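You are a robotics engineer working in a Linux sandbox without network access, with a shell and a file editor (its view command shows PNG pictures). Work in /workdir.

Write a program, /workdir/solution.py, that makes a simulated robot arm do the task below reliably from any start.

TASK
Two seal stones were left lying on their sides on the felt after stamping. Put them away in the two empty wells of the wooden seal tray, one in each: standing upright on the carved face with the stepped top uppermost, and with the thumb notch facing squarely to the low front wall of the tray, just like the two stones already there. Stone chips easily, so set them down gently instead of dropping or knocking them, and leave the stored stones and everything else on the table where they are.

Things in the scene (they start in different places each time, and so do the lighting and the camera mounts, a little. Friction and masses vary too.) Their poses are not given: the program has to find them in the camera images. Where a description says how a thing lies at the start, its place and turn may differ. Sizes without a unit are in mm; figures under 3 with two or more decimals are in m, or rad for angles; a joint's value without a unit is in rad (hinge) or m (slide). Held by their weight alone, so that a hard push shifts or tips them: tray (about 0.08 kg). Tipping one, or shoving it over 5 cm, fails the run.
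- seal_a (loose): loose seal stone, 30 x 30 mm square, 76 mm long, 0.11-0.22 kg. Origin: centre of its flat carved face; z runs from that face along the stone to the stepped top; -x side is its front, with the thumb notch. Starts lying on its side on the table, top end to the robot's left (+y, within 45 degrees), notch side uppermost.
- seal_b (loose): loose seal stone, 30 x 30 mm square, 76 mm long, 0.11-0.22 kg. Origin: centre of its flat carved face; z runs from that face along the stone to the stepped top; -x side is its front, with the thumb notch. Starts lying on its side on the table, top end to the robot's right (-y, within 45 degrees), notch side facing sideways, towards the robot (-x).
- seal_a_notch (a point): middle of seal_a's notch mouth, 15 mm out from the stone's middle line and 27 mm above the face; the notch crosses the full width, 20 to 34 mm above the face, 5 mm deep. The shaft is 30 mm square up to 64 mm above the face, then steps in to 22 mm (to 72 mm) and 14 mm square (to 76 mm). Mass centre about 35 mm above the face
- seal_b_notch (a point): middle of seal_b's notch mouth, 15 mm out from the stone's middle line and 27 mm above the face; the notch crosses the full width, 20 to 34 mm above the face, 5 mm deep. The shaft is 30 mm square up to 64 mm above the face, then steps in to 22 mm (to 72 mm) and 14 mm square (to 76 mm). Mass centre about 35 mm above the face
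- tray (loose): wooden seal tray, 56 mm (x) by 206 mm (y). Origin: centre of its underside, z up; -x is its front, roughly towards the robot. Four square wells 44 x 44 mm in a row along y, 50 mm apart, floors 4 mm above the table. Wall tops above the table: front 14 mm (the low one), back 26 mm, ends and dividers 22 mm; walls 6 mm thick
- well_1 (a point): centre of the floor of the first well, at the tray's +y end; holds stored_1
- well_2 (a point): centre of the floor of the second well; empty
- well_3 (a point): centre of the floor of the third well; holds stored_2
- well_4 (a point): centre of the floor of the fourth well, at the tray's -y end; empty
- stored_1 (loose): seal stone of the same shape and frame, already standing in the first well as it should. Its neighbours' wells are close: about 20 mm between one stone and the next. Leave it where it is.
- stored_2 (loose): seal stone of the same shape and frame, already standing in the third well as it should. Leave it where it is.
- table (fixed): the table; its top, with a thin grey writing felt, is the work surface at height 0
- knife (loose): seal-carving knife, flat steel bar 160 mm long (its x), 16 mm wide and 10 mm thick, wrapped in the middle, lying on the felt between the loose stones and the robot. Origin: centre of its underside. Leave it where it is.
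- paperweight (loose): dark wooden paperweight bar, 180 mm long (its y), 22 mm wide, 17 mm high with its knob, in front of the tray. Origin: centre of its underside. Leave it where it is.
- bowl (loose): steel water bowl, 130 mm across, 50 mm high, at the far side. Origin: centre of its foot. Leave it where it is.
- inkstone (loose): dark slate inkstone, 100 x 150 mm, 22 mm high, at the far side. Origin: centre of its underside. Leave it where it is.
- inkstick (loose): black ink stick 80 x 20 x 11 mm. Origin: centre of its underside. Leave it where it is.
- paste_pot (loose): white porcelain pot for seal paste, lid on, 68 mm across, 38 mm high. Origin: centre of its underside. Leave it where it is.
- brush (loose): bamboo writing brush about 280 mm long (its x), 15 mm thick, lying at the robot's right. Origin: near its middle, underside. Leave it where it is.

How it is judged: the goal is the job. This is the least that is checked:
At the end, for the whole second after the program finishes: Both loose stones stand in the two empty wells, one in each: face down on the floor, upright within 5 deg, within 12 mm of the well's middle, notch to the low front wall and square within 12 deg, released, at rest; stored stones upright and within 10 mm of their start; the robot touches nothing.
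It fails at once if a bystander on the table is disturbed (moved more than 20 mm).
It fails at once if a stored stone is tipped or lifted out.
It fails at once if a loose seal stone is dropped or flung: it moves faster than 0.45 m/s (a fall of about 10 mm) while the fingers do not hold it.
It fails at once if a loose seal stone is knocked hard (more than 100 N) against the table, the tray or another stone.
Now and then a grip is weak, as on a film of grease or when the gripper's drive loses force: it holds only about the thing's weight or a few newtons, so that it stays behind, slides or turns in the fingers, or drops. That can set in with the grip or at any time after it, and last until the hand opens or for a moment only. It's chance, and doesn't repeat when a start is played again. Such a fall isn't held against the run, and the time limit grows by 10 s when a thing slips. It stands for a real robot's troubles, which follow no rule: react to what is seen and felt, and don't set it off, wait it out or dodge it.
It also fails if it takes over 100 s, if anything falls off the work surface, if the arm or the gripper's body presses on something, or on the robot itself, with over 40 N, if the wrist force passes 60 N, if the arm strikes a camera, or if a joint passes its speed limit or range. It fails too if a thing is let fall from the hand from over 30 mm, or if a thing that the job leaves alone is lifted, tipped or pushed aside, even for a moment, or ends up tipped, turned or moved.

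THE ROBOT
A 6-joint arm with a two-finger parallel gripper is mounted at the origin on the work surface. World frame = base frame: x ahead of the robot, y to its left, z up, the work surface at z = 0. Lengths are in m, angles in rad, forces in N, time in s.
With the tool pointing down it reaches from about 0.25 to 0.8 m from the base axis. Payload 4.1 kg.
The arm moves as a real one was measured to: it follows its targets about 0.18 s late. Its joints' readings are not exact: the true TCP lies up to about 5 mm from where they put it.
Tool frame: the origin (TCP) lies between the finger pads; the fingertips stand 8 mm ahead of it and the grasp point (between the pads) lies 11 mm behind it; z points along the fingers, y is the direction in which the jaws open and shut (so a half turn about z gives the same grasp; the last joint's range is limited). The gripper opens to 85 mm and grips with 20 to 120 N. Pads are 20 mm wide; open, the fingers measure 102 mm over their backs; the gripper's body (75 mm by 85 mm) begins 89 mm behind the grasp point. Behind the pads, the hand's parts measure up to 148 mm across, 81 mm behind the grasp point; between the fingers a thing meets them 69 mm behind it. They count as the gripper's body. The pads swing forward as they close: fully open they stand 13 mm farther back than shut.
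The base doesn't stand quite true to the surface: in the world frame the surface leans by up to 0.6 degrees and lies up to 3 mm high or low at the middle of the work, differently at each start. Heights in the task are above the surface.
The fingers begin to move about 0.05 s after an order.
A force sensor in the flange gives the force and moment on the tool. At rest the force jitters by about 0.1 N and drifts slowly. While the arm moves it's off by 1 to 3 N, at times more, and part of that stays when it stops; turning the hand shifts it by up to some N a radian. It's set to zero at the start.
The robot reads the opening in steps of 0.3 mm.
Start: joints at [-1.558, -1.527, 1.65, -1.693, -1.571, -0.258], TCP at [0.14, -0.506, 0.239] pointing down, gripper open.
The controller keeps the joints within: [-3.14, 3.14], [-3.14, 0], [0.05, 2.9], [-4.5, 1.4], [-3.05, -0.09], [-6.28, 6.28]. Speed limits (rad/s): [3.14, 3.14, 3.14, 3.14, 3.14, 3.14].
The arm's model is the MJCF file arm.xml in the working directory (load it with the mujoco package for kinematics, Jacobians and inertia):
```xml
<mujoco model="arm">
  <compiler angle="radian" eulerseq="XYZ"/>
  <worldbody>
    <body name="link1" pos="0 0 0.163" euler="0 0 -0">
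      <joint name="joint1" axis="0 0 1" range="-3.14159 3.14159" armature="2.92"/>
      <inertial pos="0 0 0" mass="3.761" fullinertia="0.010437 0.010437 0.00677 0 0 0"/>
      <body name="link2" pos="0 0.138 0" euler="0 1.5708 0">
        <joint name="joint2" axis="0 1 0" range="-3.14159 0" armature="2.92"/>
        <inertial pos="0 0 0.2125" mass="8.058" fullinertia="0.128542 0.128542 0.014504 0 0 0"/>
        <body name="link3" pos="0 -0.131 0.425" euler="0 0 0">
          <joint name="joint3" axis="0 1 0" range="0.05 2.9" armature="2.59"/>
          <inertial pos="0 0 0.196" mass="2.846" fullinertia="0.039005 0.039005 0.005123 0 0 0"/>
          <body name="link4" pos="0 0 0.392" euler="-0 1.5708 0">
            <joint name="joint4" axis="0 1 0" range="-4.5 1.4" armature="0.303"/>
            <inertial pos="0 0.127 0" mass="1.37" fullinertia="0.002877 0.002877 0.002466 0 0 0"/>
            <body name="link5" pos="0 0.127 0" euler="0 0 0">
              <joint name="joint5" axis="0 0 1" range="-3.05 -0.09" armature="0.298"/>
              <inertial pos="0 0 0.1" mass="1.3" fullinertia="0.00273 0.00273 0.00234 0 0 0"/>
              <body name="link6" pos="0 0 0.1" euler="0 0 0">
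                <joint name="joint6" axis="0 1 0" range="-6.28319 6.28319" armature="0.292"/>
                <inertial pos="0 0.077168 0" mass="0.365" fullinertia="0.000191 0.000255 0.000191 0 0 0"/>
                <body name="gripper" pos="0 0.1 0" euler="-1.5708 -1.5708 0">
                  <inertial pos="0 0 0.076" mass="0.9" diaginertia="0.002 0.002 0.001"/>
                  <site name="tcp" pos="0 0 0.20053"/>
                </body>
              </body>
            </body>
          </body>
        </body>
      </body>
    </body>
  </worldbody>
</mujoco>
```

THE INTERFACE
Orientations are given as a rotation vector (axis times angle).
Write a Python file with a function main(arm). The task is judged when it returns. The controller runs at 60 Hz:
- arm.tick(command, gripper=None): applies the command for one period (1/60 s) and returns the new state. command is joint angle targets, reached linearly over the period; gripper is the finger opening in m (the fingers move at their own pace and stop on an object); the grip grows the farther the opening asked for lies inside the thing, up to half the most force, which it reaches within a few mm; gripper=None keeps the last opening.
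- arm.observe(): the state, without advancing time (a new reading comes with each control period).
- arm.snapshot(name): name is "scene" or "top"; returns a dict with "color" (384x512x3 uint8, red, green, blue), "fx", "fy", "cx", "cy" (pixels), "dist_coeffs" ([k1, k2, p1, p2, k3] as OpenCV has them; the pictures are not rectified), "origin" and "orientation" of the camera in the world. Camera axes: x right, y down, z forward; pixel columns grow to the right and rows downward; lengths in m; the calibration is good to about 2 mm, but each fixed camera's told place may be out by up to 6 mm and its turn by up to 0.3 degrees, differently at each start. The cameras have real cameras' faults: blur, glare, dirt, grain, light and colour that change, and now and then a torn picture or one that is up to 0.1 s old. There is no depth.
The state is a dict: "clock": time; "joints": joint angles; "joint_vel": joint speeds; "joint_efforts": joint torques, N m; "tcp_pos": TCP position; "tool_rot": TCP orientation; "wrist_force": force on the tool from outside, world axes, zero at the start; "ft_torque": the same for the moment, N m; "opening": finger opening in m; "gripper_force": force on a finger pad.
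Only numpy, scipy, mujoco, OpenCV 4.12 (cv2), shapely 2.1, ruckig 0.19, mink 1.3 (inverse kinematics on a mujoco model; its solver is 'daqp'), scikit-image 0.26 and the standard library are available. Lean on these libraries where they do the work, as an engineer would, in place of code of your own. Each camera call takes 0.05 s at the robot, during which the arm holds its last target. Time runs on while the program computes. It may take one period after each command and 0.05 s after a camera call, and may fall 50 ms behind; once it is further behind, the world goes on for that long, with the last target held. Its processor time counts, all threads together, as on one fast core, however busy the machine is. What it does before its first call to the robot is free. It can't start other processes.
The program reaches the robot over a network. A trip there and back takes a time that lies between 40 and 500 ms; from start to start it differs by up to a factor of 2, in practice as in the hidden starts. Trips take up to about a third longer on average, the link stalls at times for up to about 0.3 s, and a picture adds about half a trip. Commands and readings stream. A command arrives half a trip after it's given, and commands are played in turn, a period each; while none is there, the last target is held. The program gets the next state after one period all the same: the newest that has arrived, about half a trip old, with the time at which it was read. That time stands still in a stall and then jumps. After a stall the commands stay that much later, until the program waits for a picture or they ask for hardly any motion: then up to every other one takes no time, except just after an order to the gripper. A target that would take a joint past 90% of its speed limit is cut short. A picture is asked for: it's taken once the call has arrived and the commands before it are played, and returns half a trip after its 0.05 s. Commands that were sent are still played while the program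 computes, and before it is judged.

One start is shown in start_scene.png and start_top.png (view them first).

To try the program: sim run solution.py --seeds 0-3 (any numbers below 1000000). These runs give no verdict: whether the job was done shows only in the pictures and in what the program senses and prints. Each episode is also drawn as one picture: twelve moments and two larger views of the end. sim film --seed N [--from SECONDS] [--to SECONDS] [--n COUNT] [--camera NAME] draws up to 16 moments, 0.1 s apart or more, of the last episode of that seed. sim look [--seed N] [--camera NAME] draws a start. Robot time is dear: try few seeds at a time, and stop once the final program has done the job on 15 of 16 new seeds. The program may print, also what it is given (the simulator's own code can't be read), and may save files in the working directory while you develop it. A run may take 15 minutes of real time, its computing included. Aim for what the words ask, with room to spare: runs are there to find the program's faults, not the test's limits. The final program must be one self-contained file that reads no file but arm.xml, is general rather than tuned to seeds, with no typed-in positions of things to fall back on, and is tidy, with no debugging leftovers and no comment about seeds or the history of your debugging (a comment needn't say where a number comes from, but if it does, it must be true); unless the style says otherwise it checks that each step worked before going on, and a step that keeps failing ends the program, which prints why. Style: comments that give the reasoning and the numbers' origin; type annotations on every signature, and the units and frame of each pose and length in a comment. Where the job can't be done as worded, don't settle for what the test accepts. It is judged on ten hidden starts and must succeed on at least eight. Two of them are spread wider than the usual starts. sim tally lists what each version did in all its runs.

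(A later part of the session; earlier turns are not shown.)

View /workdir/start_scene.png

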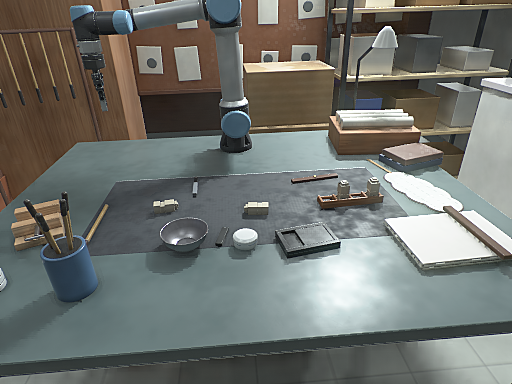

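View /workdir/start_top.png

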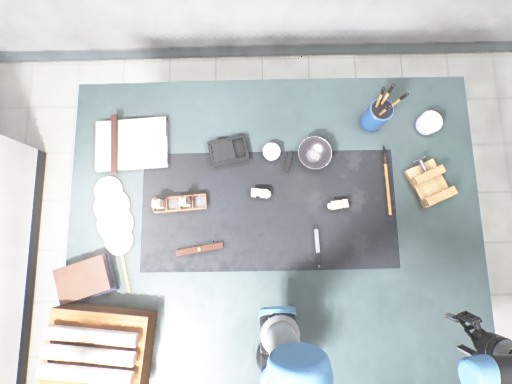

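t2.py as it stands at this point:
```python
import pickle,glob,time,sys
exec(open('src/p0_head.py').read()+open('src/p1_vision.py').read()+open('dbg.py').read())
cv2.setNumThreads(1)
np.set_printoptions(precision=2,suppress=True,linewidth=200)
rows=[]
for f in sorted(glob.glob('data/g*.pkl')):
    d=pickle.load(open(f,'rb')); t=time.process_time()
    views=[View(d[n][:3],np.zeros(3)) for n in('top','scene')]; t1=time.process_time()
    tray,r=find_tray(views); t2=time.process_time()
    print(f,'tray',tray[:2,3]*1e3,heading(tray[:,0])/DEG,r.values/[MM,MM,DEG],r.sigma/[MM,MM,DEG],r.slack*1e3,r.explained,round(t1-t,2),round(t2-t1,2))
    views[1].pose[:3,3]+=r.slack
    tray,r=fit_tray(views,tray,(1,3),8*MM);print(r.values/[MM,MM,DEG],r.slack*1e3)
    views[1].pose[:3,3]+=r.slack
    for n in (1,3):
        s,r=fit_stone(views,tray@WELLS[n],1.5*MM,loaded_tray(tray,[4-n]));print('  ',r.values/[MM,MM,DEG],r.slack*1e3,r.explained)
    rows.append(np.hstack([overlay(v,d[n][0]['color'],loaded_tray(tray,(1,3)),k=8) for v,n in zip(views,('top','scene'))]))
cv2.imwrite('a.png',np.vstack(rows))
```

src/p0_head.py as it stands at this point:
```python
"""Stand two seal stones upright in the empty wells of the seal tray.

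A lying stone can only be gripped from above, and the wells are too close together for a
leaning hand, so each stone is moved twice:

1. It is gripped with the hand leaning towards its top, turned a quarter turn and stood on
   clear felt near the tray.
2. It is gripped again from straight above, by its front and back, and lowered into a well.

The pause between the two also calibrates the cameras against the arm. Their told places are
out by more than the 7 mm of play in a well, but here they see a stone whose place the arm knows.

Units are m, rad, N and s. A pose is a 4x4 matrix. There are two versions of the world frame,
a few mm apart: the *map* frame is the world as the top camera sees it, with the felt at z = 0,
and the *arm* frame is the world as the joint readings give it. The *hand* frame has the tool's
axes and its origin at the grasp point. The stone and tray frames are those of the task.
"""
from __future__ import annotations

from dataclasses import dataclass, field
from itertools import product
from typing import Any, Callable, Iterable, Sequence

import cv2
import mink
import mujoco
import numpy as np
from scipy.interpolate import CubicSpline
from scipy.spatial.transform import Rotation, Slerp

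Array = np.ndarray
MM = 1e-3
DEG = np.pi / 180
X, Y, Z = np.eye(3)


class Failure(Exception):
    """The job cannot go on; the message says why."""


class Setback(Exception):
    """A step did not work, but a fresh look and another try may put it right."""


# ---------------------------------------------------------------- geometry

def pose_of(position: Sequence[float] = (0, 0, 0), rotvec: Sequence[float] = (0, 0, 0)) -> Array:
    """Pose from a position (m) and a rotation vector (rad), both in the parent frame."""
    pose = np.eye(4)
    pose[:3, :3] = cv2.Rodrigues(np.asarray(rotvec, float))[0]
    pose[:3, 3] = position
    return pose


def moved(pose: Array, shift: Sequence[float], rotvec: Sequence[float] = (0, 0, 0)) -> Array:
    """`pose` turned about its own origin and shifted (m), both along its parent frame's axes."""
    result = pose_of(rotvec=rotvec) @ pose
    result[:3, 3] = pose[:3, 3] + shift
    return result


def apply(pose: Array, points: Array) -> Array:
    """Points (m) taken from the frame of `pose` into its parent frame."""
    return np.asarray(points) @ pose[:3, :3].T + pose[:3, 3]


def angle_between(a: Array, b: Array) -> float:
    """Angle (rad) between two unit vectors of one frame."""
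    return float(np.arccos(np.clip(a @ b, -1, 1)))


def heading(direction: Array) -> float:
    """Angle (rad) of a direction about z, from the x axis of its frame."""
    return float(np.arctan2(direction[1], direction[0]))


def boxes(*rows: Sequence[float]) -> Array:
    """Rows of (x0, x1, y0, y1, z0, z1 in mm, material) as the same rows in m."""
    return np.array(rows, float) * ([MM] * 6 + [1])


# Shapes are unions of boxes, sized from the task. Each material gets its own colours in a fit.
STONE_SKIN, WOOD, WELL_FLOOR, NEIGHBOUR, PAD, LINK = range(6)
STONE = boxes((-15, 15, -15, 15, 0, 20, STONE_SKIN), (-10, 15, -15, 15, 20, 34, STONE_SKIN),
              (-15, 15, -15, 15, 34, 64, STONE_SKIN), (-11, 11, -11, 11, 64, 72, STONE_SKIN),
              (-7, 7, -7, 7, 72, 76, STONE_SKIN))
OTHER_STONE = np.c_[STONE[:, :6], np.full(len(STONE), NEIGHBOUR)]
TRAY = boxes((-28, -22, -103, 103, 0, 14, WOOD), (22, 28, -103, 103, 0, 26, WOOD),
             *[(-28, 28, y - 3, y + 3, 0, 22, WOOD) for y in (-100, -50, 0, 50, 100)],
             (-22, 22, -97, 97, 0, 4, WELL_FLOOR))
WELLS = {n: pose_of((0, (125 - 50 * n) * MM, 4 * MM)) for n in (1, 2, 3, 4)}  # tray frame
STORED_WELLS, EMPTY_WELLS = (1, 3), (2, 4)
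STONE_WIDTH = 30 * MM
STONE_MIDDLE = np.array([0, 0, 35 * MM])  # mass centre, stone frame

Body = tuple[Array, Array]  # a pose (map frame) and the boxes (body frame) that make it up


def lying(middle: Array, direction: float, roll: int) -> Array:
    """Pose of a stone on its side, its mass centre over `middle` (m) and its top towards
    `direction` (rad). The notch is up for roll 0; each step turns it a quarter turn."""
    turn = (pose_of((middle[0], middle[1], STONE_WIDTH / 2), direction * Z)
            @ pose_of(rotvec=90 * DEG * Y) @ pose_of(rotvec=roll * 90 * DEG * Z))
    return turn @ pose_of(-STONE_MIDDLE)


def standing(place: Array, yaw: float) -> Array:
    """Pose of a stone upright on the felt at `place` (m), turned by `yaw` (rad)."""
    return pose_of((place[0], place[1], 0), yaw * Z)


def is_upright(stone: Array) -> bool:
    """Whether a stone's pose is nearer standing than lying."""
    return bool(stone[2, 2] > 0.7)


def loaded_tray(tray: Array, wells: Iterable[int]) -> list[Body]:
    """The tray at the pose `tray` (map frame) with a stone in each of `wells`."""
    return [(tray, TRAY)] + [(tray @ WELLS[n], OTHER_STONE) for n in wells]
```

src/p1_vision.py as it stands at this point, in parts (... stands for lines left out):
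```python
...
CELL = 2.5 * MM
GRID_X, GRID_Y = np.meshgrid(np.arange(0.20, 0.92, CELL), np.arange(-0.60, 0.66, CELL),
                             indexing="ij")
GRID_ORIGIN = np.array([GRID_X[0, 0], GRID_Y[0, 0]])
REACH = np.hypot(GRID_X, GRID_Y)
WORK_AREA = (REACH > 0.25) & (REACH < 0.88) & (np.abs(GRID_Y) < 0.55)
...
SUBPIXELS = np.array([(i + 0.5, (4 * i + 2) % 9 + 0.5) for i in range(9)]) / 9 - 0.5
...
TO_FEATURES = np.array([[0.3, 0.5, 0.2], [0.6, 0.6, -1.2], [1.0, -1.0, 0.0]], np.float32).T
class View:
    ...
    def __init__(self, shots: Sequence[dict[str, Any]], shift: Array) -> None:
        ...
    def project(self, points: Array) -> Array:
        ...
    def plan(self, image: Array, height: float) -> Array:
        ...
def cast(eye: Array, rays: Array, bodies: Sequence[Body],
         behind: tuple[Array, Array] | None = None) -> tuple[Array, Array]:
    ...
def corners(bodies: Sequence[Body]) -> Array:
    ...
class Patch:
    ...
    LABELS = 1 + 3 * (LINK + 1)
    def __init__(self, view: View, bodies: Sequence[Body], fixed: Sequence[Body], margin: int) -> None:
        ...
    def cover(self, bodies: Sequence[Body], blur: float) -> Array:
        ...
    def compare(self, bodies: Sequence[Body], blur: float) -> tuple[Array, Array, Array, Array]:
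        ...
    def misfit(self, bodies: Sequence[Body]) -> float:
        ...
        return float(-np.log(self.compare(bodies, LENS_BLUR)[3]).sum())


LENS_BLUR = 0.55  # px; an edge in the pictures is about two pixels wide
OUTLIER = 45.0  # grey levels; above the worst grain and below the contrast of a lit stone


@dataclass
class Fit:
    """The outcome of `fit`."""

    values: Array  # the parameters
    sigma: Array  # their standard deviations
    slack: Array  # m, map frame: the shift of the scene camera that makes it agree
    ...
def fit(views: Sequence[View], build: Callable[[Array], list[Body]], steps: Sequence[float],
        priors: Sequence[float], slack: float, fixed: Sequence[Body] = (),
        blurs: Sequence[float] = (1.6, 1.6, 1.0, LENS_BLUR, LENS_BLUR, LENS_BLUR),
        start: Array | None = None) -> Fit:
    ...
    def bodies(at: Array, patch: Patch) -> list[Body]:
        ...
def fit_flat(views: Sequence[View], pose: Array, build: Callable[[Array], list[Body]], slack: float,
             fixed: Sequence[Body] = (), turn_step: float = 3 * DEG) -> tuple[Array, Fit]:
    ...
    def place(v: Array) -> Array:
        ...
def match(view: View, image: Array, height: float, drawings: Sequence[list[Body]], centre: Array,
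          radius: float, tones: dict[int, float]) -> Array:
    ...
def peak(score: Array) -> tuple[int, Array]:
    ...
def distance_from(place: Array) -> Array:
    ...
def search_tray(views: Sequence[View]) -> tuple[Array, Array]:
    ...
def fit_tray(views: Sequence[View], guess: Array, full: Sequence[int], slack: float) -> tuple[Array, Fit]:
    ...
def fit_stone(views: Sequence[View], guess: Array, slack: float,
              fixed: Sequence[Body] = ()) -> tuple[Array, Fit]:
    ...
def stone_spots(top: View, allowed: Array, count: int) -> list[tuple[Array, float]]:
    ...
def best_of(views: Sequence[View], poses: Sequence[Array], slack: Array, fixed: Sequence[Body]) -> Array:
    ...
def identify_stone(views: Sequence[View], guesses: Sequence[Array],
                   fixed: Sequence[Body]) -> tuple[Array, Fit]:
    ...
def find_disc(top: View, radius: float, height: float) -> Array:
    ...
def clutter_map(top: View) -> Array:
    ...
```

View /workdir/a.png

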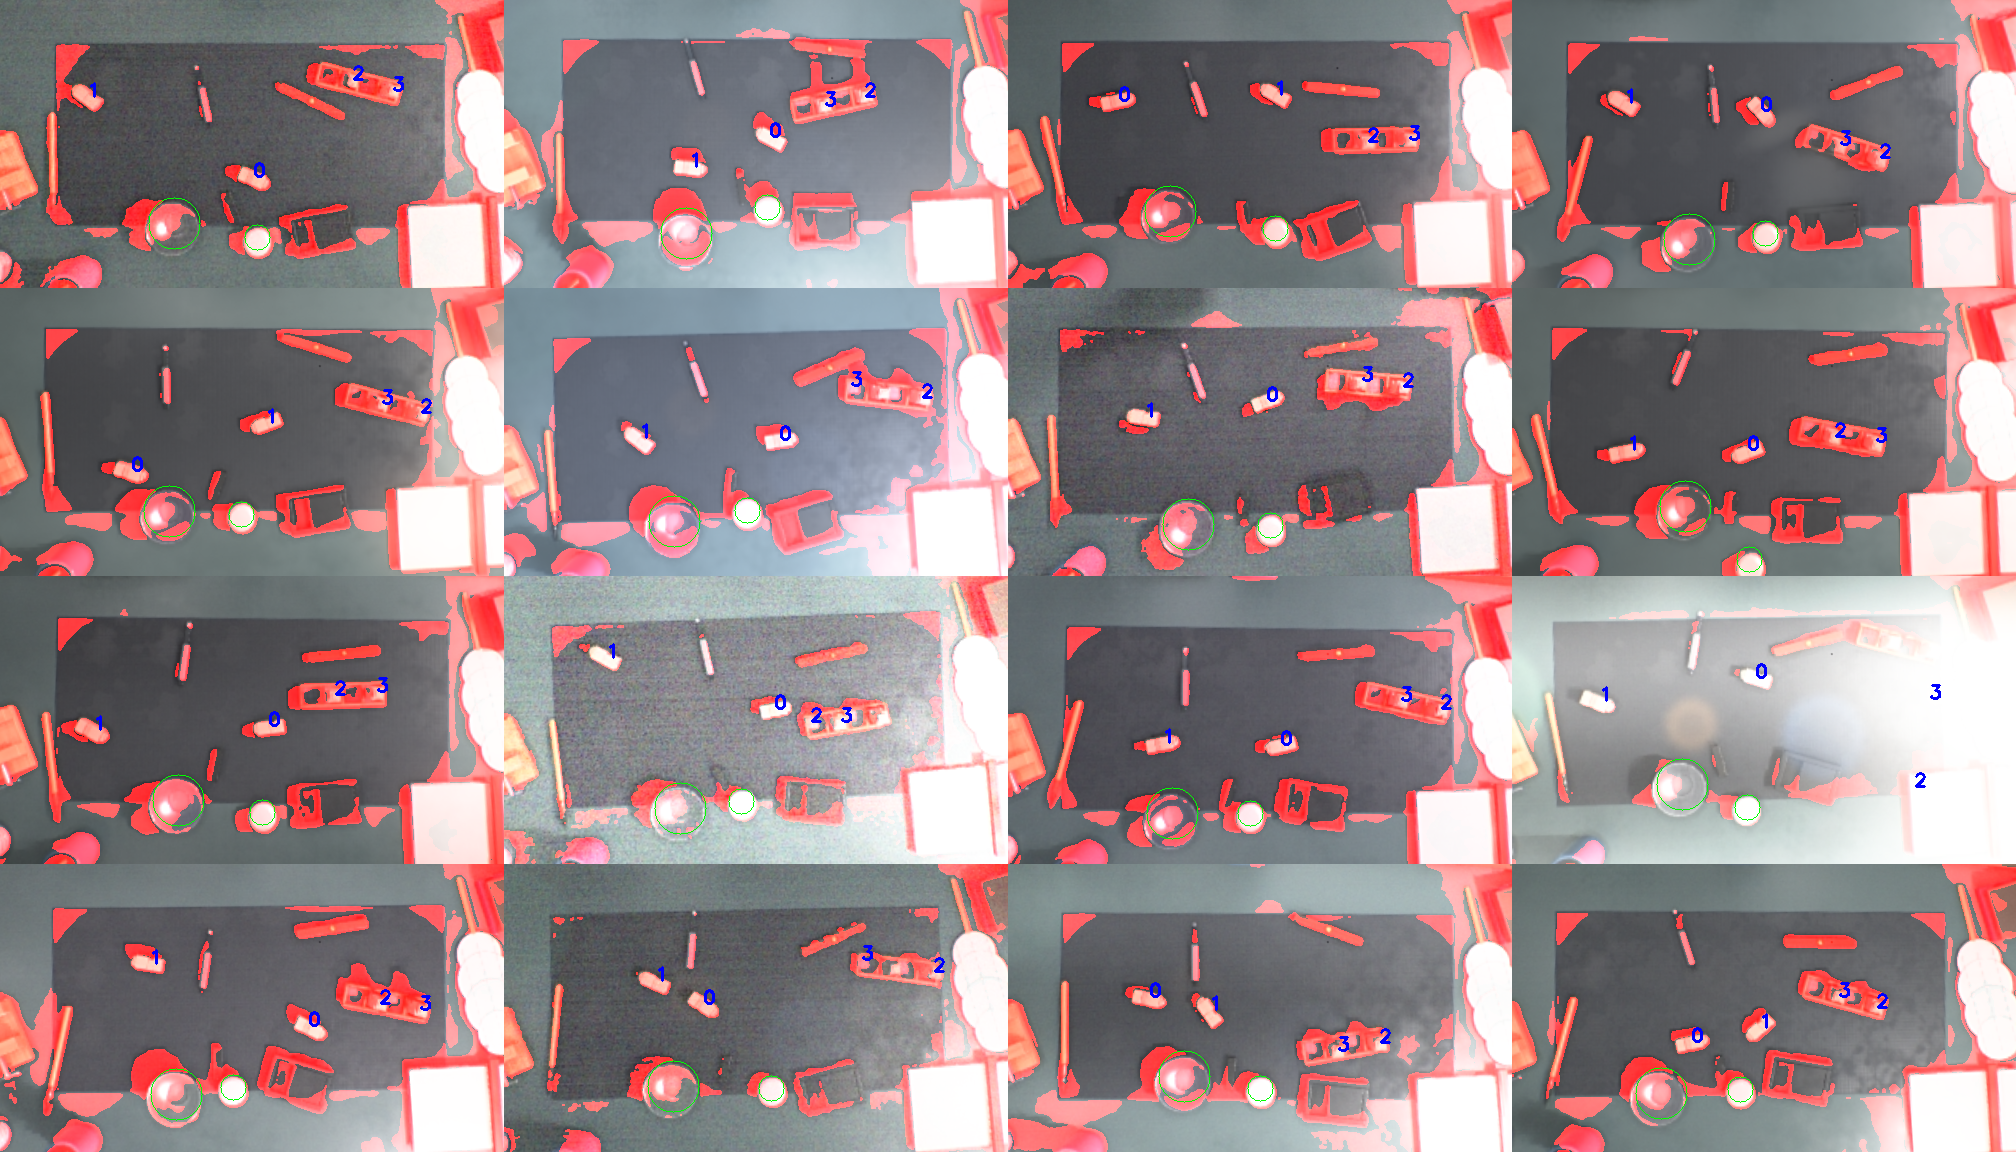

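```bash
cd /workdir; sed -i 's/^import numpy as np$/import numpy as np\nimport ruckig/; s/^from scipy.interpolate import CubicSpline/from scipy import ndimage\nfrom scipy.interpolate import CubicSpline/' src/p0_head.py
cat > src/p2_robot.py <<'E'
# ---------------------------------------------------------------- the arm

PERIOD = 1 / 60
TCP_IN_HAND = pose_of((0, 0, 11 * MM))  # the grasp point lies 11 mm behind the TCP
PAD_HALF_LENGTH, PAD_HALF_WIDTH = 19 * MM, 10 * MM
OPEN = 56 * MM  # leaves 13 mm on each side of a stone for the error of the cameras
JOINT_SPEED = 2.4  # rad/s, three quarters of the limit


def hand_boxes(opening: float) -> Array:
    """The hand and wrist (hand frame) at `opening` (m). The sizes are the task's; those it does
    not give, such as the links' widths, are estimates from the pictures."""
    h = opening / 2 / MM
    finger = [(-10, 10, h, h + 8.5, -19, 19, PAD), (-12, 12, h + 2, h + 24, -48, -19, LINK),
              (-19, 19, 10, h + 32, -89, -48, LINK)]
    mirrored = [(x0, x1, -y1, -y0, *rest) for x0, x1, y0, y1, *rest in finger]
    return boxes(*finger, *mirrored, (-30, 30, -30, 30, -89, -69, LINK),
                 (-38, 38, -43, 43, -190, -89, LINK), (-45, 45, -45, 45, -340, -190, LINK))


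def hand_pose(position: Array, along: Array, jaws: Array) -> Array:
    """Pose of the hand at `position` (m), its fingers pointing `along`, its jaws moving along `jaws`."""
    pose = pose_of(position)
    pose[:3, :3] = np.c_[np.cross(jaws, along), jaws, along]
    return pose


def flipped(hand: Array) -> Array:
    """The same grasp with the fingers swapped."""
    return hand @ pose_of(rotvec=np.pi * Z)


def turn_between(a: Array, b: Array) -> float:
    """Angle (rad) of the rotation between two poses of one frame."""
    return float(np.arccos(np.clip((np.trace(a[:3, :3].T @ b[:3, :3]) - 1) / 2, -1, 1)))


def sweep(start: Array, end: Array, bend: Array | None = None, count: int = 9) -> list[Array]:
    """Poses from `start` to `end`, turning evenly, on a line whose middle is pushed by `bend` (m)."""
    shares = np.linspace(0, 1, count)
    poses = np.tile(np.eye(4), (count, 1, 1))
    poses[:, :3, :3] = Slerp([0, 1], Rotation.from_matrix([start[:3, :3], end[:3, :3]]))(shares).as_matrix()
    poses[:, :3, 3] = start[:3, 3] + np.outer(shares, end[:3, 3] - start[:3, 3])
    if bend is not None:
        poses[:, :3, 3] += np.outer(4 * shares * (1 - shares), bend)
    return list(poses)


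class Kinematics:
    """The arm's model."""

    def __init__(self) -> None:
        self.model = mujoco.MjModel.from_xml_path("arm.xml")
        self.configuration = mink.Configuration(self.model)
        self.task = mink.FrameTask("tcp", "site", position_cost=1.0, orientation_cost=0.3)
        self.limits = [mink.ConfigurationLimit(self.model)]

    def follow(self, joints: Array, path: Sequence[Array]) -> Array | None:
        """Joint angles (rad) along the hand poses `path` (arm frame), starting near `joints`;
        None if the arm cannot follow it with room to spare."""
        self.configuration.update(joints)
        result = []
        for hand in path:
            self.task.set_target(mink.SE3.from_matrix(hand @ TCP_IN_HAND))
            for _ in range(20):
                step = mink.solve_ik(self.configuration, [self.task], 1.0, "daqp", 1e-7, limits=self.limits)
                size = np.abs(step).max()
                self.configuration.integrate_inplace(step, min(1.0, 0.5 / (size + 1e-12)))
                if size < 3e-3:  # Newton's next step would be about the square of this
                    break
            wrist = self.configuration.data.xpos[4:7]
            room = np.minimum(self.configuration.q - self.model.jnt_range[:, 0],
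                              self.model.jnt_range[:, 1] - self.configuration.q)
            # The wrist's housings, about 60 mm in radius, must miss the base and the things below.
            if (np.abs(self.task.compute_error(self.configuration)).max() > 1e-4 or room.min() < 0.15
                    or np.hypot(*wrist[:, :2].T).min() < 0.21 or wrist[:, 2].min() < 0.15):
                return None
            result.append(self.configuration.q)
        return np.array(result)

    def balls(self, joints: Array) -> Array:
        """Balls (x, y, z, radius in m, arm frame) that fill the arm and hand at `joints` (rad)."""
        self.configuration.update(joints)
        data = self.configuration.data
        origin, axes = data.xpos, data.xmat.reshape(-1, 3, 3)
        tcp, along = data.site_xpos[0], axes[7][:, 2]
        tubes = [(origin[2], origin[2] + 0.425 * axes[2][:, 2], 0.075), (origin[3], origin[4], 0.065),
                 (origin[4], origin[5] + 0.02 * axes[5][:, 1], 0.06), (origin[5], origin[6], 0.06),
                 (origin[6], tcp - 0.08 * along, 0.06), (tcp - 0.08 * along, tcp - 0.03 * along, 0.045)]
        return np.vstack([np.c_[np.linspace(a, b, 10), np.full(10, radius)] for a, b, radius in tubes])


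class Robot:
    """Motion and touch. All poses here are of the hand, in the arm frame."""

    def __init__(self, arm: Any, kinematics: Kinematics) -> None:
        self.arm, self.kinematics = arm, kinematics
        self.state = arm.observe()
        self.joints = np.array(self.state["joints"])  # rad, as commanded
        self.hand = self.measured()  # as commanded
        self.opening = OPEN  # m, as commanded
        self.holding = False

    def measured(self) -> Array:
        """The hand's pose by the latest reading."""
        return pose_of(self.state["tcp_pos"], self.state["tool_rot"]) @ np.linalg.inv(TCP_IN_HAND)

    def tick(self) -> None:
        """Send the present targets for one period."""
        self.state = self.arm.tick(self.joints, self.opening)

    def wait(self, seconds: float) -> Array:
        """Hold still; returns the mean wrist force (N, arm frame) of that time."""
        forces = []
        for _ in range(round(seconds / PERIOD)):
            self.tick()
            forces.append(self.state["wrist_force"])
        return np.mean(forces, axis=0)

    def wait_until(self, done: Callable[[], bool], seconds: float) -> bool:
        """Hold still until `done`, for at most `seconds`; returns whether it came true."""
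        for _ in range(round(seconds / PERIOD)):
            if done():
                return True
            self.tick()
        return done()

    def settle(self, tolerance: float = 0.7 * MM) -> None:
        """Wait until the lagging arm is within `tolerance` (m) of its target."""
        def arrived() -> bool:
            """Turns are counted by what they do 50 mm from the grasp point."""
            now = self.measured()
            return np.linalg.norm(now[:3, 3] - self.hand[:3, 3]) + 0.05 * turn_between(now, self.hand) < tolerance

        if not self.wait_until(arrived, 2.5):
            raise Failure("the arm does not reach its target")

    def solve(self, path: Sequence[Array]) -> Array:
        """Joint angles (rad) along `path`."""
        joints = self.kinematics.follow(self.joints, path)
        if joints is None:
            raise Failure("the hand's path is out of the arm's reach")
        return joints

    def move(self, path: Sequence[Array], speed: float, turn_rate: float = 2.0) -> None:
        """Run along `path` at up to `speed` (m/s) and `turn_rate` (rad/s), from rest to rest.
        Stops early if a held stone leaves the fingers."""
        joints = self.solve(path)
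        # The path is measured in seconds at full speed, and ruckig ramps up to that and down again.
        spans = [max(np.linalg.norm(b[:3, 3] - a[:3, 3]) / speed, turn_between(a, b) / turn_rate,
                     np.abs(change).max() / JOINT_SPEED, 1e-4)
                 for a, b, change in zip(path, path[1:], np.diff(joints, axis=0))]
        curve = CubicSpline(np.r_[0, np.cumsum(spans)], joints)
        order, profile = ruckig.InputParameter(1), ruckig.Trajectory(1)
        order.target_position = [sum(spans)]
        order.max_velocity, order.max_acceleration, order.max_jerk = [1.0], [4.0], [40.0]
        ruckig.Ruckig(1).calculate(order, profile)
        for time in np.arange(PERIOD, profile.duration + PERIOD, PERIOD):
            self.joints = curve(profile.at_time(min(time, profile.duration))[0][0])
            self.tick()
        self.hand = path[-1]

    def move_to(self, hand: Array, speed: float) -> None:
        """Go straight to the pose `hand` at up to `speed` (m/s)."""
        self.move(sweep(self.hand, hand, count=5), speed)

    def rise(self, height: float, speed: float = 0.3) -> None:
        """Go straight up by `height` (m)."""
        self.move_to(moved(self.hand, height * Z), speed)

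    def touch_down(self, depth: float, speed: float) -> float | None:
        """Sink at `speed` (m/s) until something resists; returns how far (m) down that was, or
        None if nothing did within `depth` (m)."""
        start, upper = self.hand, self.joints
        lower = self.solve([moved(start, -depth * Z)])[0]
        baseline = self.wait(0.1)[2]
        sunk = 0.0
        for _ in range(round((2 * depth / speed + 2) / PERIOD)):
            reached = start[2, 3] - self.measured()[2, 3]
            # Slow motion puts the reading off by about 1 N.
            if self.state["wrist_force"][2] - baseline > 4.0:
                return reached
            if reached > depth - 0.3 * MM:
                break
            # The target never leads the reading by more than the usual delay's worth of travel,
            # so a stalled link cannot drive the stone far into whatever it meets.
            sunk = min(sunk + speed * PERIOD, depth, max(sunk, reached + 0.42 * speed))
            self.joints = upper + (lower - upper) * sunk / depth
            self.hand = moved(start, -sunk * Z)
            self.tick()
        return None

    def set_opening(self, opening: float, rate: float) -> None:
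        """Ramp the fingers' target to `opening` (m) at `rate` (m/s)."""
        count = max(1, round(abs(opening - self.opening) / rate / PERIOD))
        for self.opening in np.linspace(self.opening, opening, count + 1)[1:]:
            self.tick()


E
cat > src/p3_plan.py <<'E'
# ---------------------------------------------------------------- planning (map frame)

CARRY_HEIGHT = 29 * MM  # of a stone's lowest point: over the 22 mm dividers, yet a short fall
TRAVEL_HEIGHT = 0.14  # m, of the empty grasp point: the fingertips pass 40 mm over a stored stone
TIP_CLEARANCE = 9 * MM  # the felt's height is off by up to 3 mm, its lean and the arm add more
UPRIGHT_GRIP = 53 * MM  # above the face: the pads cover the shaft from the notch to the step


def skin(shape: Array) -> Array:
    """Points (m, the shape's frame) about 12 mm apart on the boxes, or 30 mm on large ones."""
    points = []
    for box in shape:
        spans = box[:6].reshape(3, 2)
        pitch = 30 * MM if np.ptp(spans, axis=1).min() > 50 * MM else 12 * MM
        grid = np.array(list(product(*[np.linspace(a, b, int((b - a) / pitch) + 2) for a, b in spans])))
        points.append(grid[np.isclose(grid[:, :, None], spans).any(axis=(1, 2))])
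    return np.vstack(points)


STONE_POINTS = skin(boxes((-15, 15, -15, 15, 0, 76, STONE_SKIN)))
HAND_POINTS = skin(hand_boxes(OPEN))


@dataclass
class Solid:
    """An obstacle: a rounded rectangle in plan, standing on the table."""

    pose: Array  # map frame
    half: tuple[float, float]  # m, half sizes of the rectangle
    radius: float  # m, added all round
    height: float  # m

    def gaps(self, points: Array) -> Array:
        """Distance (m) of each point (m, map frame) from the obstacle."""
        local = (points[..., :2] - self.pose[:2, 3]) @ self.pose[:2, :2]
        aside = np.maximum(np.abs(local) - self.half, 0)
        return np.hypot(np.maximum(np.hypot(aside[..., 0], aside[..., 1]) - self.radius, 0),
                        np.maximum(points[..., 2] - self.height, 0))


def stone_solid(stone: Array) -> Solid:
    """The obstacle that a resting stone (pose in the map frame) makes."""
    if is_upright(stone):
        return Solid(stone, (15 * MM, 15 * MM), 0, stone[2, 3] + 76 * MM)
    return Solid(standing(apply(stone, 38 * MM * Z), heading(stone[:, 2])), (38 * MM, 15 * MM), 0, STONE_WIDTH)


def clearance(solids: Sequence[Solid], poses: Sequence[Array], points: Array) -> float:
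    """Least gap (m) to the solids of `points` (m) carried through `poses` (map frame)."""
    cloud = np.vstack([apply(pose, points) for pose in poses])
    cloud = cloud[cloud[:, 2] < 0.12]  # nothing on the table is taller than 80 mm
    return min(float(solid.gaps(cloud).min(initial=0.04)) for solid in solids)


def lookup(grid: Array, points: Array) -> Array:
    """Values of a plan grid under points (m, map frame)."""
    cells = np.clip(np.rint((points[..., :2] - GRID_ORIGIN) / CELL), 0, np.array(grid.shape) - 1).astype(int)
    return grid[cells[..., 0], cells[..., 1]]


def grasp_lying(stone: Array, lean: float) -> Array:
    """Hand pose (map frame) on a lying stone, leaning by `lean` (rad) towards its top."""
    axis = stone[:3, 2]
    # Only the front half of a pad meets the stone. Its middle, 9 mm beyond the grasp point,
    # goes 43 mm from the face: near the mass centre, and just clear of the notch.
    place = apply(stone, (43 * MM + 9 * MM * np.sin(lean)) * Z)
    place[2] = TIP_CLEARANCE + PAD_HALF_LENGTH * np.cos(lean) + PAD_HALF_WIDTH * np.sin(lean)
    return hand_pose(place, -np.cos(lean) * Z - np.sin(lean) * axis, np.cross(Z, axis))


def grasp_upright(stone: Array) -> Array:
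    """Hand pose (map frame) straight above a standing stone, on its front and back. In a well
    the fingers then miss the neighbours, which stand at its sides."""
    return hand_pose(apply(stone, UPRIGHT_GRIP * Z), -Z, stone[:3, 0])


def plan_carry(solids: Sequence[Solid], elbow_room: Array, start: Array, end: Array, held: Array,
               margin: float) -> list[Array] | None:
    """Hand poses (map frame) that carry a stone from above the hand pose `start` to above `end`.

    `held` is the stone's pose in the hand frame and `margin` (m) the least gap to a solid. The
    way is kept low and over bare felt (`elbow_room`, m), where a slip does the least harm."""
    stone_points = apply(held, STONE_POINTS)
    across = np.cross(Z, end[:3, 3] - start[:3, 3])
    across /= np.linalg.norm(across) + 1e-9
    options = []
    for bend in (0, 0.03, -0.03, 0.06, -0.06, 0.1, -0.1, 0.15, -0.15):
        path = sweep(start, end, bend * across, 17)
        places = np.array([hand[:3, 3] for hand in path])
        lengths = np.linalg.norm(np.diff(places[:, :2], axis=0), axis=1)
        exposed = np.clip(1 - lookup(elbow_room, places[1:]) / 0.06, 0, 1)
        options += [(lengths @ (1 + 2 * exposed) + 12 * height, height, path)
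                    for height in (CARRY_HEIGHT, 0.05, 0.07, 0.1)]
    points = np.vstack([HAND_POINTS, stone_points])
    for _, height, path in sorted(options, key=lambda option: option[0]):
        path = [moved(hand, (height - apply(hand, stone_points)[:, 2].min()) * Z) for hand in path]
        if clearance(solids, path[1:-1], points) >= margin:
            return path
    return None


def blocks_view(balls: Array, eye: Array, points: Array) -> bool:
    """Whether any ball (x, y, z, radius in m) hides any of `points` (m) from `eye` (m)."""
    sight = points - eye
    distance = np.linalg.norm(sight, axis=1)
    offsets = balls[:, :3] - eye
    along = np.clip(offsets @ (sight / distance[:, None]).T, 0, distance)
    # |offset - along * direction|^2, with `along` clipped to the stretch between eye and point
    miss = (offsets ** 2).sum(1)[:, None] - 2 * along * (offsets @ (sight / distance[:, None]).T) + along ** 2
    return bool((miss < balls[:, 3:] ** 2).any())


E
cat > src/p4_task.py <<'E'
# ---------------------------------------------------------------- the job

@dataclass
class Stone:
    """What is known of a loose stone."""

    pose: Array  # map frame
    staged: bool = False  # stood up near the tray by this arm, and seen there since


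@dataclass
class Transfer:
    """A planned move of a stone across the felt. All poses are in the map frame."""

    grasp: Array  # the hand as it grips
    path: list[Array]  # the hand while it carries
    target: Array  # the stone as it is set down


class Job:
    """The state of the table, and the steps that change it."""

    def __init__(self, arm: Any, kinematics: Kinematics) -> None:
        self.arm, self.kinematics = arm, kinematics
        self.robot = Robot(arm, kinematics)
        self.scene_shift = np.zeros(3)  # m: makes the scene camera agree with the top one at the tray
        self.offset = np.zeros(3)  # m: a place in the map frame minus the same place in the arm frame
        self.full = list(STORED_WELLS)
        self.survey()

    # ---- looking

    def look(self, name: str, frames: int) -> View:
        """A view from the camera `name`."""
        shift = self.scene_shift if name == "scene" else np.zeros(3)
        return View([self.arm.snapshot(name) for _ in range(frames)], shift)

    def look_both(self, top_frames: int, scene_frames: int) -> list[View]:
        """Views from the top and the scene camera, in that order."""
        return [self.look("top", top_frames), self.look("scene", scene_frames)]

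    def align(self, views: Sequence[View], shift: Array) -> None:
        """Shift (m) the scene camera, in `views` and from now on."""
        self.scene_shift = self.scene_shift + shift
        views[1].pose[:3, 3] += shift

    def survey(self) -> None:
        """Find the tray, the loose stones and the obstacles."""
        views = self.look_both(3, 2)
        top = views[0]
        guess, shift = search_tray(views)
        self.align(views, shift)
        self.tray, result = fit_tray(views, guess, self.full, 8 * MM)
        self.align(views, result.slack)
        print("tray", self.tray[:2, 3], heading(self.tray[:, 0]) / DEG, result, self.scene_shift)
        self.eyes = [view.pose[:3, 3] for view in views]
        # The bowl and the paste pot are the only bystanders tall enough to meet a leaning hand.
        self.round_things = [Solid(standing(find_disc(top, radius, height), 0), (0, 0), radius + 4 * MM, height)
                             for radius, height in ((65 * MM, 50 * MM), (34 * MM, 38 * MM))]
        self.stones: list[Stone] = []
        for place, axis in stone_spots(top, self.search_area(None), 2):
            # At the start a stone has its top to the left and its notch up, or else its top to
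            # the right and its notch towards the robot.
            guesses = [lying(place, axis, 0), lying(place, axis + np.pi, 1)]
            pose, result = min((fit_stone(views, guess, 8 * MM) for guess in guesses),
                               key=lambda found: found[1].misfit)
            print("stone", pose[:3, 3], heading(pose[:, 2]) / DEG, result)
            self.stones.append(Stone(pose))
        self.clutter = clutter_map(top)
        self.glare = 1 - top.plan(top.headroom, 0)

    def solids(self, without: Stone | None) -> list[Solid]:
        """The obstacles that are known by shape, other than the stone `without`."""
        others = [self.tray @ WELLS[n] for n in self.full] + [s.pose for s in self.stones if s is not without]
        return [Solid(self.tray, (28 * MM, 103 * MM), 0, 26 * MM), *self.round_things, *map(stone_solid, others)]

    def footprints(self, without: Stone | None) -> Array:
        """Distance (m) of every plan cell from the nearest solid."""
        cells = np.dstack([GRID_X, GRID_Y, np.zeros_like(GRID_X)])
        return np.min([solid.gaps(cells) for solid in self.solids(without)], axis=0)

    def search_area(self, without: Stone | None) -> Array:
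        """The plan cells on which the middle of an unknown stone could be."""
        return WORK_AREA & (self.footprints(without) > 10 * MM)

    def clear_view(self, points: Array, towards: Array) -> None:
        """Park the empty hand where it hides none of `points` (m, map frame) from either camera,
        on its way to the hand pose `towards` (map frame)."""
        robot = self.robot
        here = robot.hand[:3, 3]
        goal = self.nearer_grasp(self.to_arm(towards))
        places = [np.array([here[0] + dx, here[1] + dy, TRAVEL_HEIGHT + 0.03])
                  for dx, dy in product(np.arange(-0.2, 0.11, 0.05), np.arange(-0.45, 0.31, 0.05))]
        places.sort(key=lambda p: 1.1 * np.linalg.norm(p - here) + np.linalg.norm(p - goal[:3, 3]))
        for place in places:
            hand = moved(goal, place - goal[:3, 3])
            # The hand alone rules out most places, before the arm need be solved for.
            column = np.c_[place - np.outer(np.linspace(0.02, 0.3, 6), hand[:3, 2]), np.full(6, 0.055)]
            if np.hypot(*place[:2]) < 0.3 or any(blocks_view(column, eye, points) for eye in self.eyes):
                continue
            joints = self.kinematics.follow(robot.joints, [hand])
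            if joints is not None and not any(blocks_view(self.kinematics.balls(joints[0]), eye, points)
                                              for eye in self.eyes):
                self.travel(hand)
                robot.settle(15 * MM)
                return
        raise Failure("there is nowhere to park the arm out of the cameras' way")

    # ---- moving

    def to_arm(self, pose: Array) -> Array:
        """A map-frame pose in the arm frame."""
        return moved(pose, -self.offset)

    def to_map(self, pose: Array) -> Array:
        """An arm-frame pose in the map frame."""
        return moved(pose, self.offset)

    def nearer_grasp(self, hand: Array) -> Array:
        """`hand` (arm frame) or its flipped twin: the one that is less of a turn away, unless
        the last joint is wound up so far that it should unwind."""
        def cost(option: Array) -> float:
            """In rad."""
            twist = Rotation.from_matrix(self.robot.hand[:3, :3].T @ option[:3, :3]).as_rotvec()[2]
            return abs(twist) + 10 * max(0.0, abs(self.robot.joints[5] + twist) - 2.6)

        return min((hand, flipped(hand)), key=cost)

    def travel(self, hand: Array) -> None:
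        """Take the empty hand to the pose `hand` (arm frame), over everything on the table."""
        robot = self.robot
        if robot.hand[2, 3] < TRAVEL_HEIGHT - 1 * MM:
            robot.rise(TRAVEL_HEIGHT - robot.hand[2, 3])
        above = moved(hand, max(0, TRAVEL_HEIGHT - hand[2, 3]) * Z)
        outwards = (robot.hand[:3, 3] + above[:3, 3]) * (1, 1, 0) / 2
        # A line that would take the wrist too near the base is bent away from it.
        for bend in (0, 0.08, 0.16):
            path = sweep(robot.hand, above, bend * outwards / np.linalg.norm(outwards))
            if self.kinematics.follow(robot.joints, path) is not None:
                break
        robot.move(path, 0.6)

    def grip(self, grasp: Array) -> None:
        """Go to the hand pose `grasp` (arm frame) and take hold of the stone there."""
        robot = self.robot
        robot.opening = OPEN
        self.travel(grasp)
        robot.settle(12 * MM)
        robot.move_to(grasp, 0.2)
        robot.settle(1.5 * MM)
        robot.set_opening(STONE_WIDTH - 5 * MM, 0.06)
        robot.wait_until(lambda: robot.state["gripper_force"] > 30, 0.8)
        robot.wait(0.1)
        print("grip", robot.state["clock"], robot.state["opening"], robot.state["gripper_force"])

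    def release(self, opening: float) -> None:
        """Open the fingers to `opening` (m) without dragging the stone."""
        robot = self.robot
        robot.set_opening(opening, 0.08)
        robot.wait_until(lambda: robot.state["opening"] > STONE_WIDTH + 6 * MM, 1.0)

    # ---- standing a stone up

    def staging_spots(self, stone: Stone, well: Array) -> tuple[list[tuple[float, Array]], Array]:
        """Places (m, map frame) to stand a stone for the well at `well` (m), with their costs,
        and the plan grid of distances (m) to the nearest thing."""
        cells = np.dstack([GRID_X, GRID_Y, np.zeros_like(GRID_X)])
        room = np.minimum(ndimage.distance_transform_edt(~self.clutter) * CELL, self.footprints(stone))
        # The black ink things can vanish against the felt; they lie by the bowl and the pot.
        far_side = min(solid.pose[0, 3] for solid in self.round_things) - 0.17
        behind_tray = (cells - self.tray[:3, 3]) @ self.tray[:3, 0]
        cost = (distance_from(well) + 0.15 * distance_from(stone.pose[:3, 3])
                + 4 * np.maximum(0.08 - room, 0) + 3 * np.maximum(GRID_X - far_side, 0)
                + 0.5 * np.maximum(behind_tray, 0) + 0.6 * np.maximum(self.glare - 0.4, 0))
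        usable = (room > 40 * MM) & (REACH > 0.36) & (REACH < 0.72) & (GRID_X > 0.34) & WORK_AREA
        pick = np.zeros_like(usable)
        pick[::8, ::8] = True
        costs, places = cost[usable & pick], cells[usable & pick]
        # Nothing may stand between the scene camera and the foot of the stone.
        sight = (self.eyes[1] - places) / np.linalg.norm(self.eyes[1] - places, axis=1, keepdims=True)
        probes = places[:, None] + sight[:, None] * np.linspace(0.02, 0.22, 11)[:, None]
        hidden = np.min([solid.gaps(probes).min(1) for solid in self.solids(stone)], axis=0) < 25 * MM
        costs = costs + 0.3 * hidden
        return [(costs[i], places[i]) for i in np.argsort(costs)[:80]], room

    def plan_transfer(self, stone: Stone, well: Array) -> Transfer:
        """The best way to stand the stone near the well at `well` (m, map frame)."""
        spots, room = self.staging_spots(stone, well)
        solids = self.solids(stone)
        leans = [(abs(lean - 45) * 0.004, grasp_lying(stone.pose, lean * DEG)) for lean in (45, 38, 52, 30, 60)]
        for margin in (20 * MM, 12 * MM, 5 * MM):
            options = []
            for penalty, grasp in leans:
                grasp = self.nearer_grasp(grasp)
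                if clearance(solids, [grasp], HAND_POINTS) < margin:
                    continue
                held = np.linalg.inv(grasp) @ stone.pose
                for quarter in range(4):
                    upright = standing(np.zeros(2), heading(self.tray[:, 0]) + quarter * 90 * DEG)
                    hand = upright @ np.linalg.inv(held)
                    if abs(hand[:3, 1] @ self.tray[:3, 0]) > 0.9:
                        turns = turn_between(grasp, hand) + turn_between(upright, self.tray)
                        options += [(cost + penalty + 0.04 * turns, grasp, held, moved(upright, place))
                                    for cost, place in spots]
            for _, grasp, held, target in sorted(options, key=lambda option: option[0]):
                hand = target @ np.linalg.inv(held)
                if clearance(solids, [hand, grasp_upright(target)], HAND_POINTS) < max(margin, 15 * MM):
                    continue
                path = plan_carry(solids, room, grasp, hand, held, min(margin, 12 * MM))
                if path and self.kinematics.follow(self.robot.joints, [grasp, *path, hand]) is not None:
                    return Transfer(grasp, path, target)
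        raise Failure("no way to stand the stone up")

    def stage(self, stone: Stone, well: Array) -> None:
        """Stand the stone near the well."""
        robot = self.robot
        plan = self.plan_transfer(stone, well)
        held = np.linalg.inv(plan.grasp) @ stone.pose
        print("plan", robot.state["clock"], plan.target[:3, 3], plan.path[0][:3, 2], plan.path[-1][:3, 2])
        self.grip(self.to_arm(plan.grasp))
        path = [self.to_arm(hand) for hand in plan.path]
        robot.move_to(path[0], 0.15)
        robot.move(path, 0.25, 1.5)
        final = self.to_arm(plan.target @ np.linalg.inv(held))
        robot.move_to(moved(final, 16 * MM * Z), 0.15)
        robot.settle(1.5 * MM)
        MARK(self, "held1", self.look_both(1, 1), held)
        for o in (27.5, 28.5, 29, 29.3):
            robot.opening = o * MM
            robot.wait(0.5)
            print(o, robot.state["opening"], robot.state["gripper_force"])
            if robot.state["gripper_force"] < 22:
                break
        sunk = robot.touch_down(32 * MM, 4 * MM)
        print("sunk", sunk)
        robot.wait(0.5)
        self.release(OPEN)
        expected = robot.measured() @ held
        expected[2, 3] = 0
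        self.clear_view(corners([(plan.target, STONE), (self.tray, TRAY[:2])]), grasp_upright(plan.target))
        views = self.look_both(3, 1)
        stone.pose, result = fit_stone(views, self.to_map(expected), 4 * MM)
        print("staged", stone.pose[:3, 3] - expected[:3, 3], result)
        self.offset = stone.pose[:3, 3] - expected[:3, 3]
        stone.pose = self.to_map(expected)
        self.tray, result = fit_tray(views, self.tray, self.full, 2 * MM)
        print("tray", result)
        MARK(self, "staged", views, stone.pose)
        self.room = self.staging_spots(stone, well)[1]

    def insert(self, stone: Stone, number: int) -> None:
        """Put the stone in."""
        robot = self.robot
        grasp = self.nearer_grasp(grasp_upright(stone.pose))
        held = np.linalg.inv(grasp) @ stone.pose
        self.grip(self.to_arm(grasp))
        robot.rise(CARRY_HEIGHT, 0.15)
        final = self.tray @ WELLS[number] @ np.linalg.inv(held)
        robot.move(sweep(robot.hand, moved(final, robot.hand[:3, 3] - final[:3, 3])), 0.2)
        robot.settle()
        MARK(self, "held2", self.look_both(1, 2), held)
        entry = moved(final, -65 * MM * self.tray[:3, 0])
        path = plan_carry(self.solids(stone)[1:], self.room, self.to_map(robot.hand), entry, held, 12 * MM)
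        robot.move([self.to_arm(hand) for hand in path], 0.2)
        robot.move_to(self.to_arm(moved(final, (CARRY_HEIGHT - 4 * MM) * Z)), 0.12)
        robot.settle()
        MARK(self, "held3", self.look_both(1, 2), held)
        for o in (27.5, 28.5, 29, 29.3):
            robot.opening = o * MM
            robot.wait(0.5)
            print(o, robot.state["opening"], robot.state["gripper_force"])
            if robot.state["gripper_force"] < 22:
                break
        print("sunk", robot.touch_down(32 * MM, 7 * MM))
        robot.wait(0.5)
        self.release(44 * MM)
        self.clear_view(corners([(self.tray, TRAY[:2])]), robot.hand)
        views = self.look_both(2, 1)
        pose, result = fit_stone(views, self.tray @ WELLS[number], 2 * MM, loaded_tray(self.tray, self.full))
        print("placed", robot.state["clock"], result)
        MARK(self, "placed", views, pose)
        self.full.append(number)
        self.stones.remove(stone)


def main(arm: Any) -> None:
    """Put both stones away."""
    job = Job(arm, Kinematics())
    for number in EMPTY_WELLS:
        stone = max(job.stones, key=lambda s: s.pose[1, 3])
        job.stage(stone, (job.tray @ WELLS[number])[:3, 3])
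        job.insert(stone, number)
E
sed -i 's/^@dataclass$/@dataclass(eq=False)/' src/p4_task.py
cat > src/spy.py <<'E'


import pickle as _pk, traceback as _tb, time as _tm
np.set_printoptions(precision=4, suppress=True, linewidth=220)
_LOG={'marks':[],'ticks':[],'shots':[]}
def MARK(job,name,views,pose):
    _LOG['marks'].append(dict(name=name,nshots=len(_LOG['shots']),pose=pose,hand=job.robot.measured(),offset=job.offset.copy(),shift=job.scene_shift.copy(),tray=job.tray,full=list(job.full),state=job.robot.state))
class _Spy:
    def __init__(s,a): s.a=a
    def observe(s): return s.a.observe()
    def tick(s,q,g=None):
        st=s.a.tick(q,g); _LOG['ticks'].append((np.array(q),g,st)); return st
    def snapshot(s,n):
        r=s.a.snapshot(n); _LOG['shots'].append((n,r,len(_LOG['ticks']))); return r
_main=main
def main(arm):
    try: _main(_Spy(arm))
    except Exception: print(_tb.format_exc())
    finally:
        k=int(abs(_LOG['shots'][0][1]['origin'][0])*1e7)
        _pk.dump(_LOG,open(f'data/r{k}.pkl','wb')); print('log',k)
E
cat src/p[0-4]*.py src/spy.py > dev.py
cat > fake.py <<'E'
import pickle,sys,time
exec(open('dev.py').read())
class Fake:
    def __init__(s,f):
        s.d=pickle.load(open(f,'rb')); s.k=Kinematics(); s.st=dict(s.d['state']); s.t=0
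    def observe(s): return s.st
    def snapshot(s,n): s.t+=.25; return s.d[n][0]
    def tick(s,q,g):
        assert np.abs(q-s.st['joints']).max()*60<2.8,(q-s.st['joints'])*60
        s.k.configuration.update(q); d=s.k.configuration.data; s.t+=1/60
        s.st=dict(s.st,joints=np.array(q),clock=s.t,tcp_pos=d.site_xpos[0].copy(),tool_rot=Rotation.from_matrix(d.site_xmat[0].reshape(3,3)).as_rotvec(),opening=g,gripper_force=50*(g<.028)); return s.st
import glob
for f in sorted(glob.glob('data/g*.pkl')):
    t=time.process_time(); a=Fake(f)
    try:
        job=Job(a,Kinematics())
        for n in (2,4):
            st=job.stones[0]; t1=time.process_time(); p=job.plan_transfer(st,(job.tray@WELLS[n])[:3,3]); print('plan',time.process_time()-t1,p.target[:3,3],p.grasp[:3,2],p.path[-1][:3,2],p.path[8][:3,3]); job.stones.pop(0); job.full.append(n)
    except Exception: print(_tb.format_exc())
    print(time.process_time()-t)
E
export OMP_NUM_THREADS=1 OPENBLAS_NUM_THREADS=1; python fake.py
```

```text
tray [0.4057 0.2931] -14.35089508784969 Fit(values=array([-0.0018, -0.0019,  0.0113]), sigma=array([0.0001, 0.0002, 0.002 ]), slack=array([-0.0031, -0.0029,  0.    ]), explained=array([0.6503, 0.3708]), misfit=-955.0263853441049) [ 0.0044 -0.0004  0.    ]
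stone [ 0.6279 -0.0021  0.015 ] 67.07751068639776 Fit(values=array([0.0015, 0.0002, 0.1235]), sigma=array([0.0002, 0.0002, 0.0059]), slack=array([-0.0024, -0.0019,  0.    ]), explained=array([0.8813, 0.7555]), misfit=-548.7579697571668)
stone [ 0.4615 -0.3521  0.015 ] -126.79858884788594 Fit(values=array([ 0.0005, -0.0002,  0.1431]), sigma=array([0.0002, 0.0003, 0.0076]), slack=array([-0.0136, -0.0064,  0.    ]), explained=array([0.8904, 0.7161]), misfit=-454.0847241651446)
plan 0.14656886599999952 [0.54 0.34 0.  ] [-0.2754 -0.6513 -0.7071] [ 0.1753  0.685  -0.7071] [0.5917 0.1847 0.0852]
plan 0.41647584900000023 [0.52 0.12 0.  ] [ 0.4236  0.5662 -0.7071] [-0.1753 -0.685  -0.7071] [ 0.5369 -0.1391  0.0858]
3.3549683359999998
tray [0.4532 0.2183] 12.788845291785059 Fit(values=array([ 0.0007, -0.0017, -0.0386]), sigma=array([0.0001, 0.0001, 0.0017]), slack=array([0.0015, 0.0017, 0.    ]), explained=array([0.7273, 0.6855]), misfit=-1591.0783471625557) [-0.011   0.0117  0.    ]
stone [0.5597 0.0959 0.015 ] -118.30088936405814 Fit(values=array([0.0006, 0.0026, 0.0297]), sigma=array([0.0002, 0.0002, 0.0064]), slack=array([-0.0017, -0.0022,  0.    ]), explained=array([0.8952, 0.8345]), misfit=-703.3437749291296)
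stone [ 0.6113 -0.1709  0.015 ] 83.17331088237957 Fit(values=array([0.0004, 0.0014, 0.1427]), sigma=array([0.0001, 0.0002, 0.006 ]), slack=array([-0.0037, -0.0035,  0.    ]), explained=array([0.9114, 0.7728]), misfit=-817.9681202877609)
plan 0.13048154200000006 [0.4 0.4 0. ] [ 0.3352  0.6226 -0.7071] [ 0.1565 -0.6896 -0.7071] [0.5598 0.2693 0.0864]
plan 0.13069922099999953 [0.4  0.04 0.  ] [-0.0841 -0.7021 -0.7071] [-0.1565  0.6896 -0.7071] [ 0.5102 -0.048   0.0857]
2.5107960229999993
tray [0.546  0.3125] 1.9702336912891105 Fit(values=array([-0.0015,  0.    , -0.018 ]), sigma=array([0.0001, 0.0001, 0.002 ]), slack=array([-0.0059,  0.0032,  0.    ]), explained=array([0.8078, 0.5161]), misfit=-855.2457590659437) [-0.0084  0.0007  0.    ]
stone [ 0.4582 -0.3605  0.015 ] 102.08002809869947 Fit(values=array([ 0.0009, -0.0013, -0.051 ]), sigma=array([0.0001, 0.0002, 0.0062]), slack=array([-0.0064, -0.0085,  0.    ]), explained=array([0.9276, 0.7642]), misfit=-477.98983343897777)
stone [0.4523 0.0965 0.015 ] -119.49386315636966 Fit(values=array([0.    , 0.0011, 0.0088]), sigma=array([0.0001, 0.0002, 0.0053]), slack=array([-0.0044, -0.0011,  0.    ]), explained=array([0.9315, 0.7374]), misfit=-470.888245961083)
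plan 0.1261914879999999 [0.56 0.1  0.  ] [ 0.148  -0.6914 -0.7071] [-0.0243  0.7067 -0.7071] [ 0.5619 -0.1297  0.0853]
plan 0.13190072599999958 [0.56 0.1  0.  ] [ 0.3481  0.6155 -0.7071] [ 0.0243 -0.7067 -0.7071] [0.5063 0.0568 0.0861]
2.411887012
tray [0.5648 0.2326] -17.300029388196087 Fit(values=array([-0.0002,  0.0001, -0.0401]), sigma=array([0.0001, 0.0002, 0.0022]), slack=array([-0.0044, -0.0001,  0.    ]), explained=array([0.7118, 0.1891]), misfit=-609.2587492697492) [ 0.0281 -0.0026  0.    ]
stone [ 0.4493 -0.0042  0.015 ] 42.507846350575136 Fit(values=array([ 0.0002, -0.0005, -0.0435]), sigma=array([0.0002, 0.0002, 0.0077]), slack=array([-0.0015,  0.0023,  0.    ]), explained=array([0.8857, 0.3804]), misfit=-439.6582275549734)
stone [ 0.4738 -0.2902  0.015 ] -121.77983515686061 Fit(values=array([ 0.0003,  0.0001, -0.0311]), sigma=array([0.0001, 0.0002, 0.0058]), slack=array([-0.0053,  0.0082,  0.    ]), explained=array([0.9472, 0.4227]), misfit=-500.14308091805225)
plan 0.11910889700000027 [0.5 0.4 0. ] [-0.5213 -0.4778 -0.7071] [ 0.2103  0.6751 -0.7071] [0.4907 0.2077 0.0861]
plan 0.11949314599999994 [0.42 0.1  0.  ] [ 0.3724  0.6011 -0.7071] [-0.2103 -0.6751 -0.7071] [ 0.3362 -0.1144  0.0855]
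2.367237294999999
```

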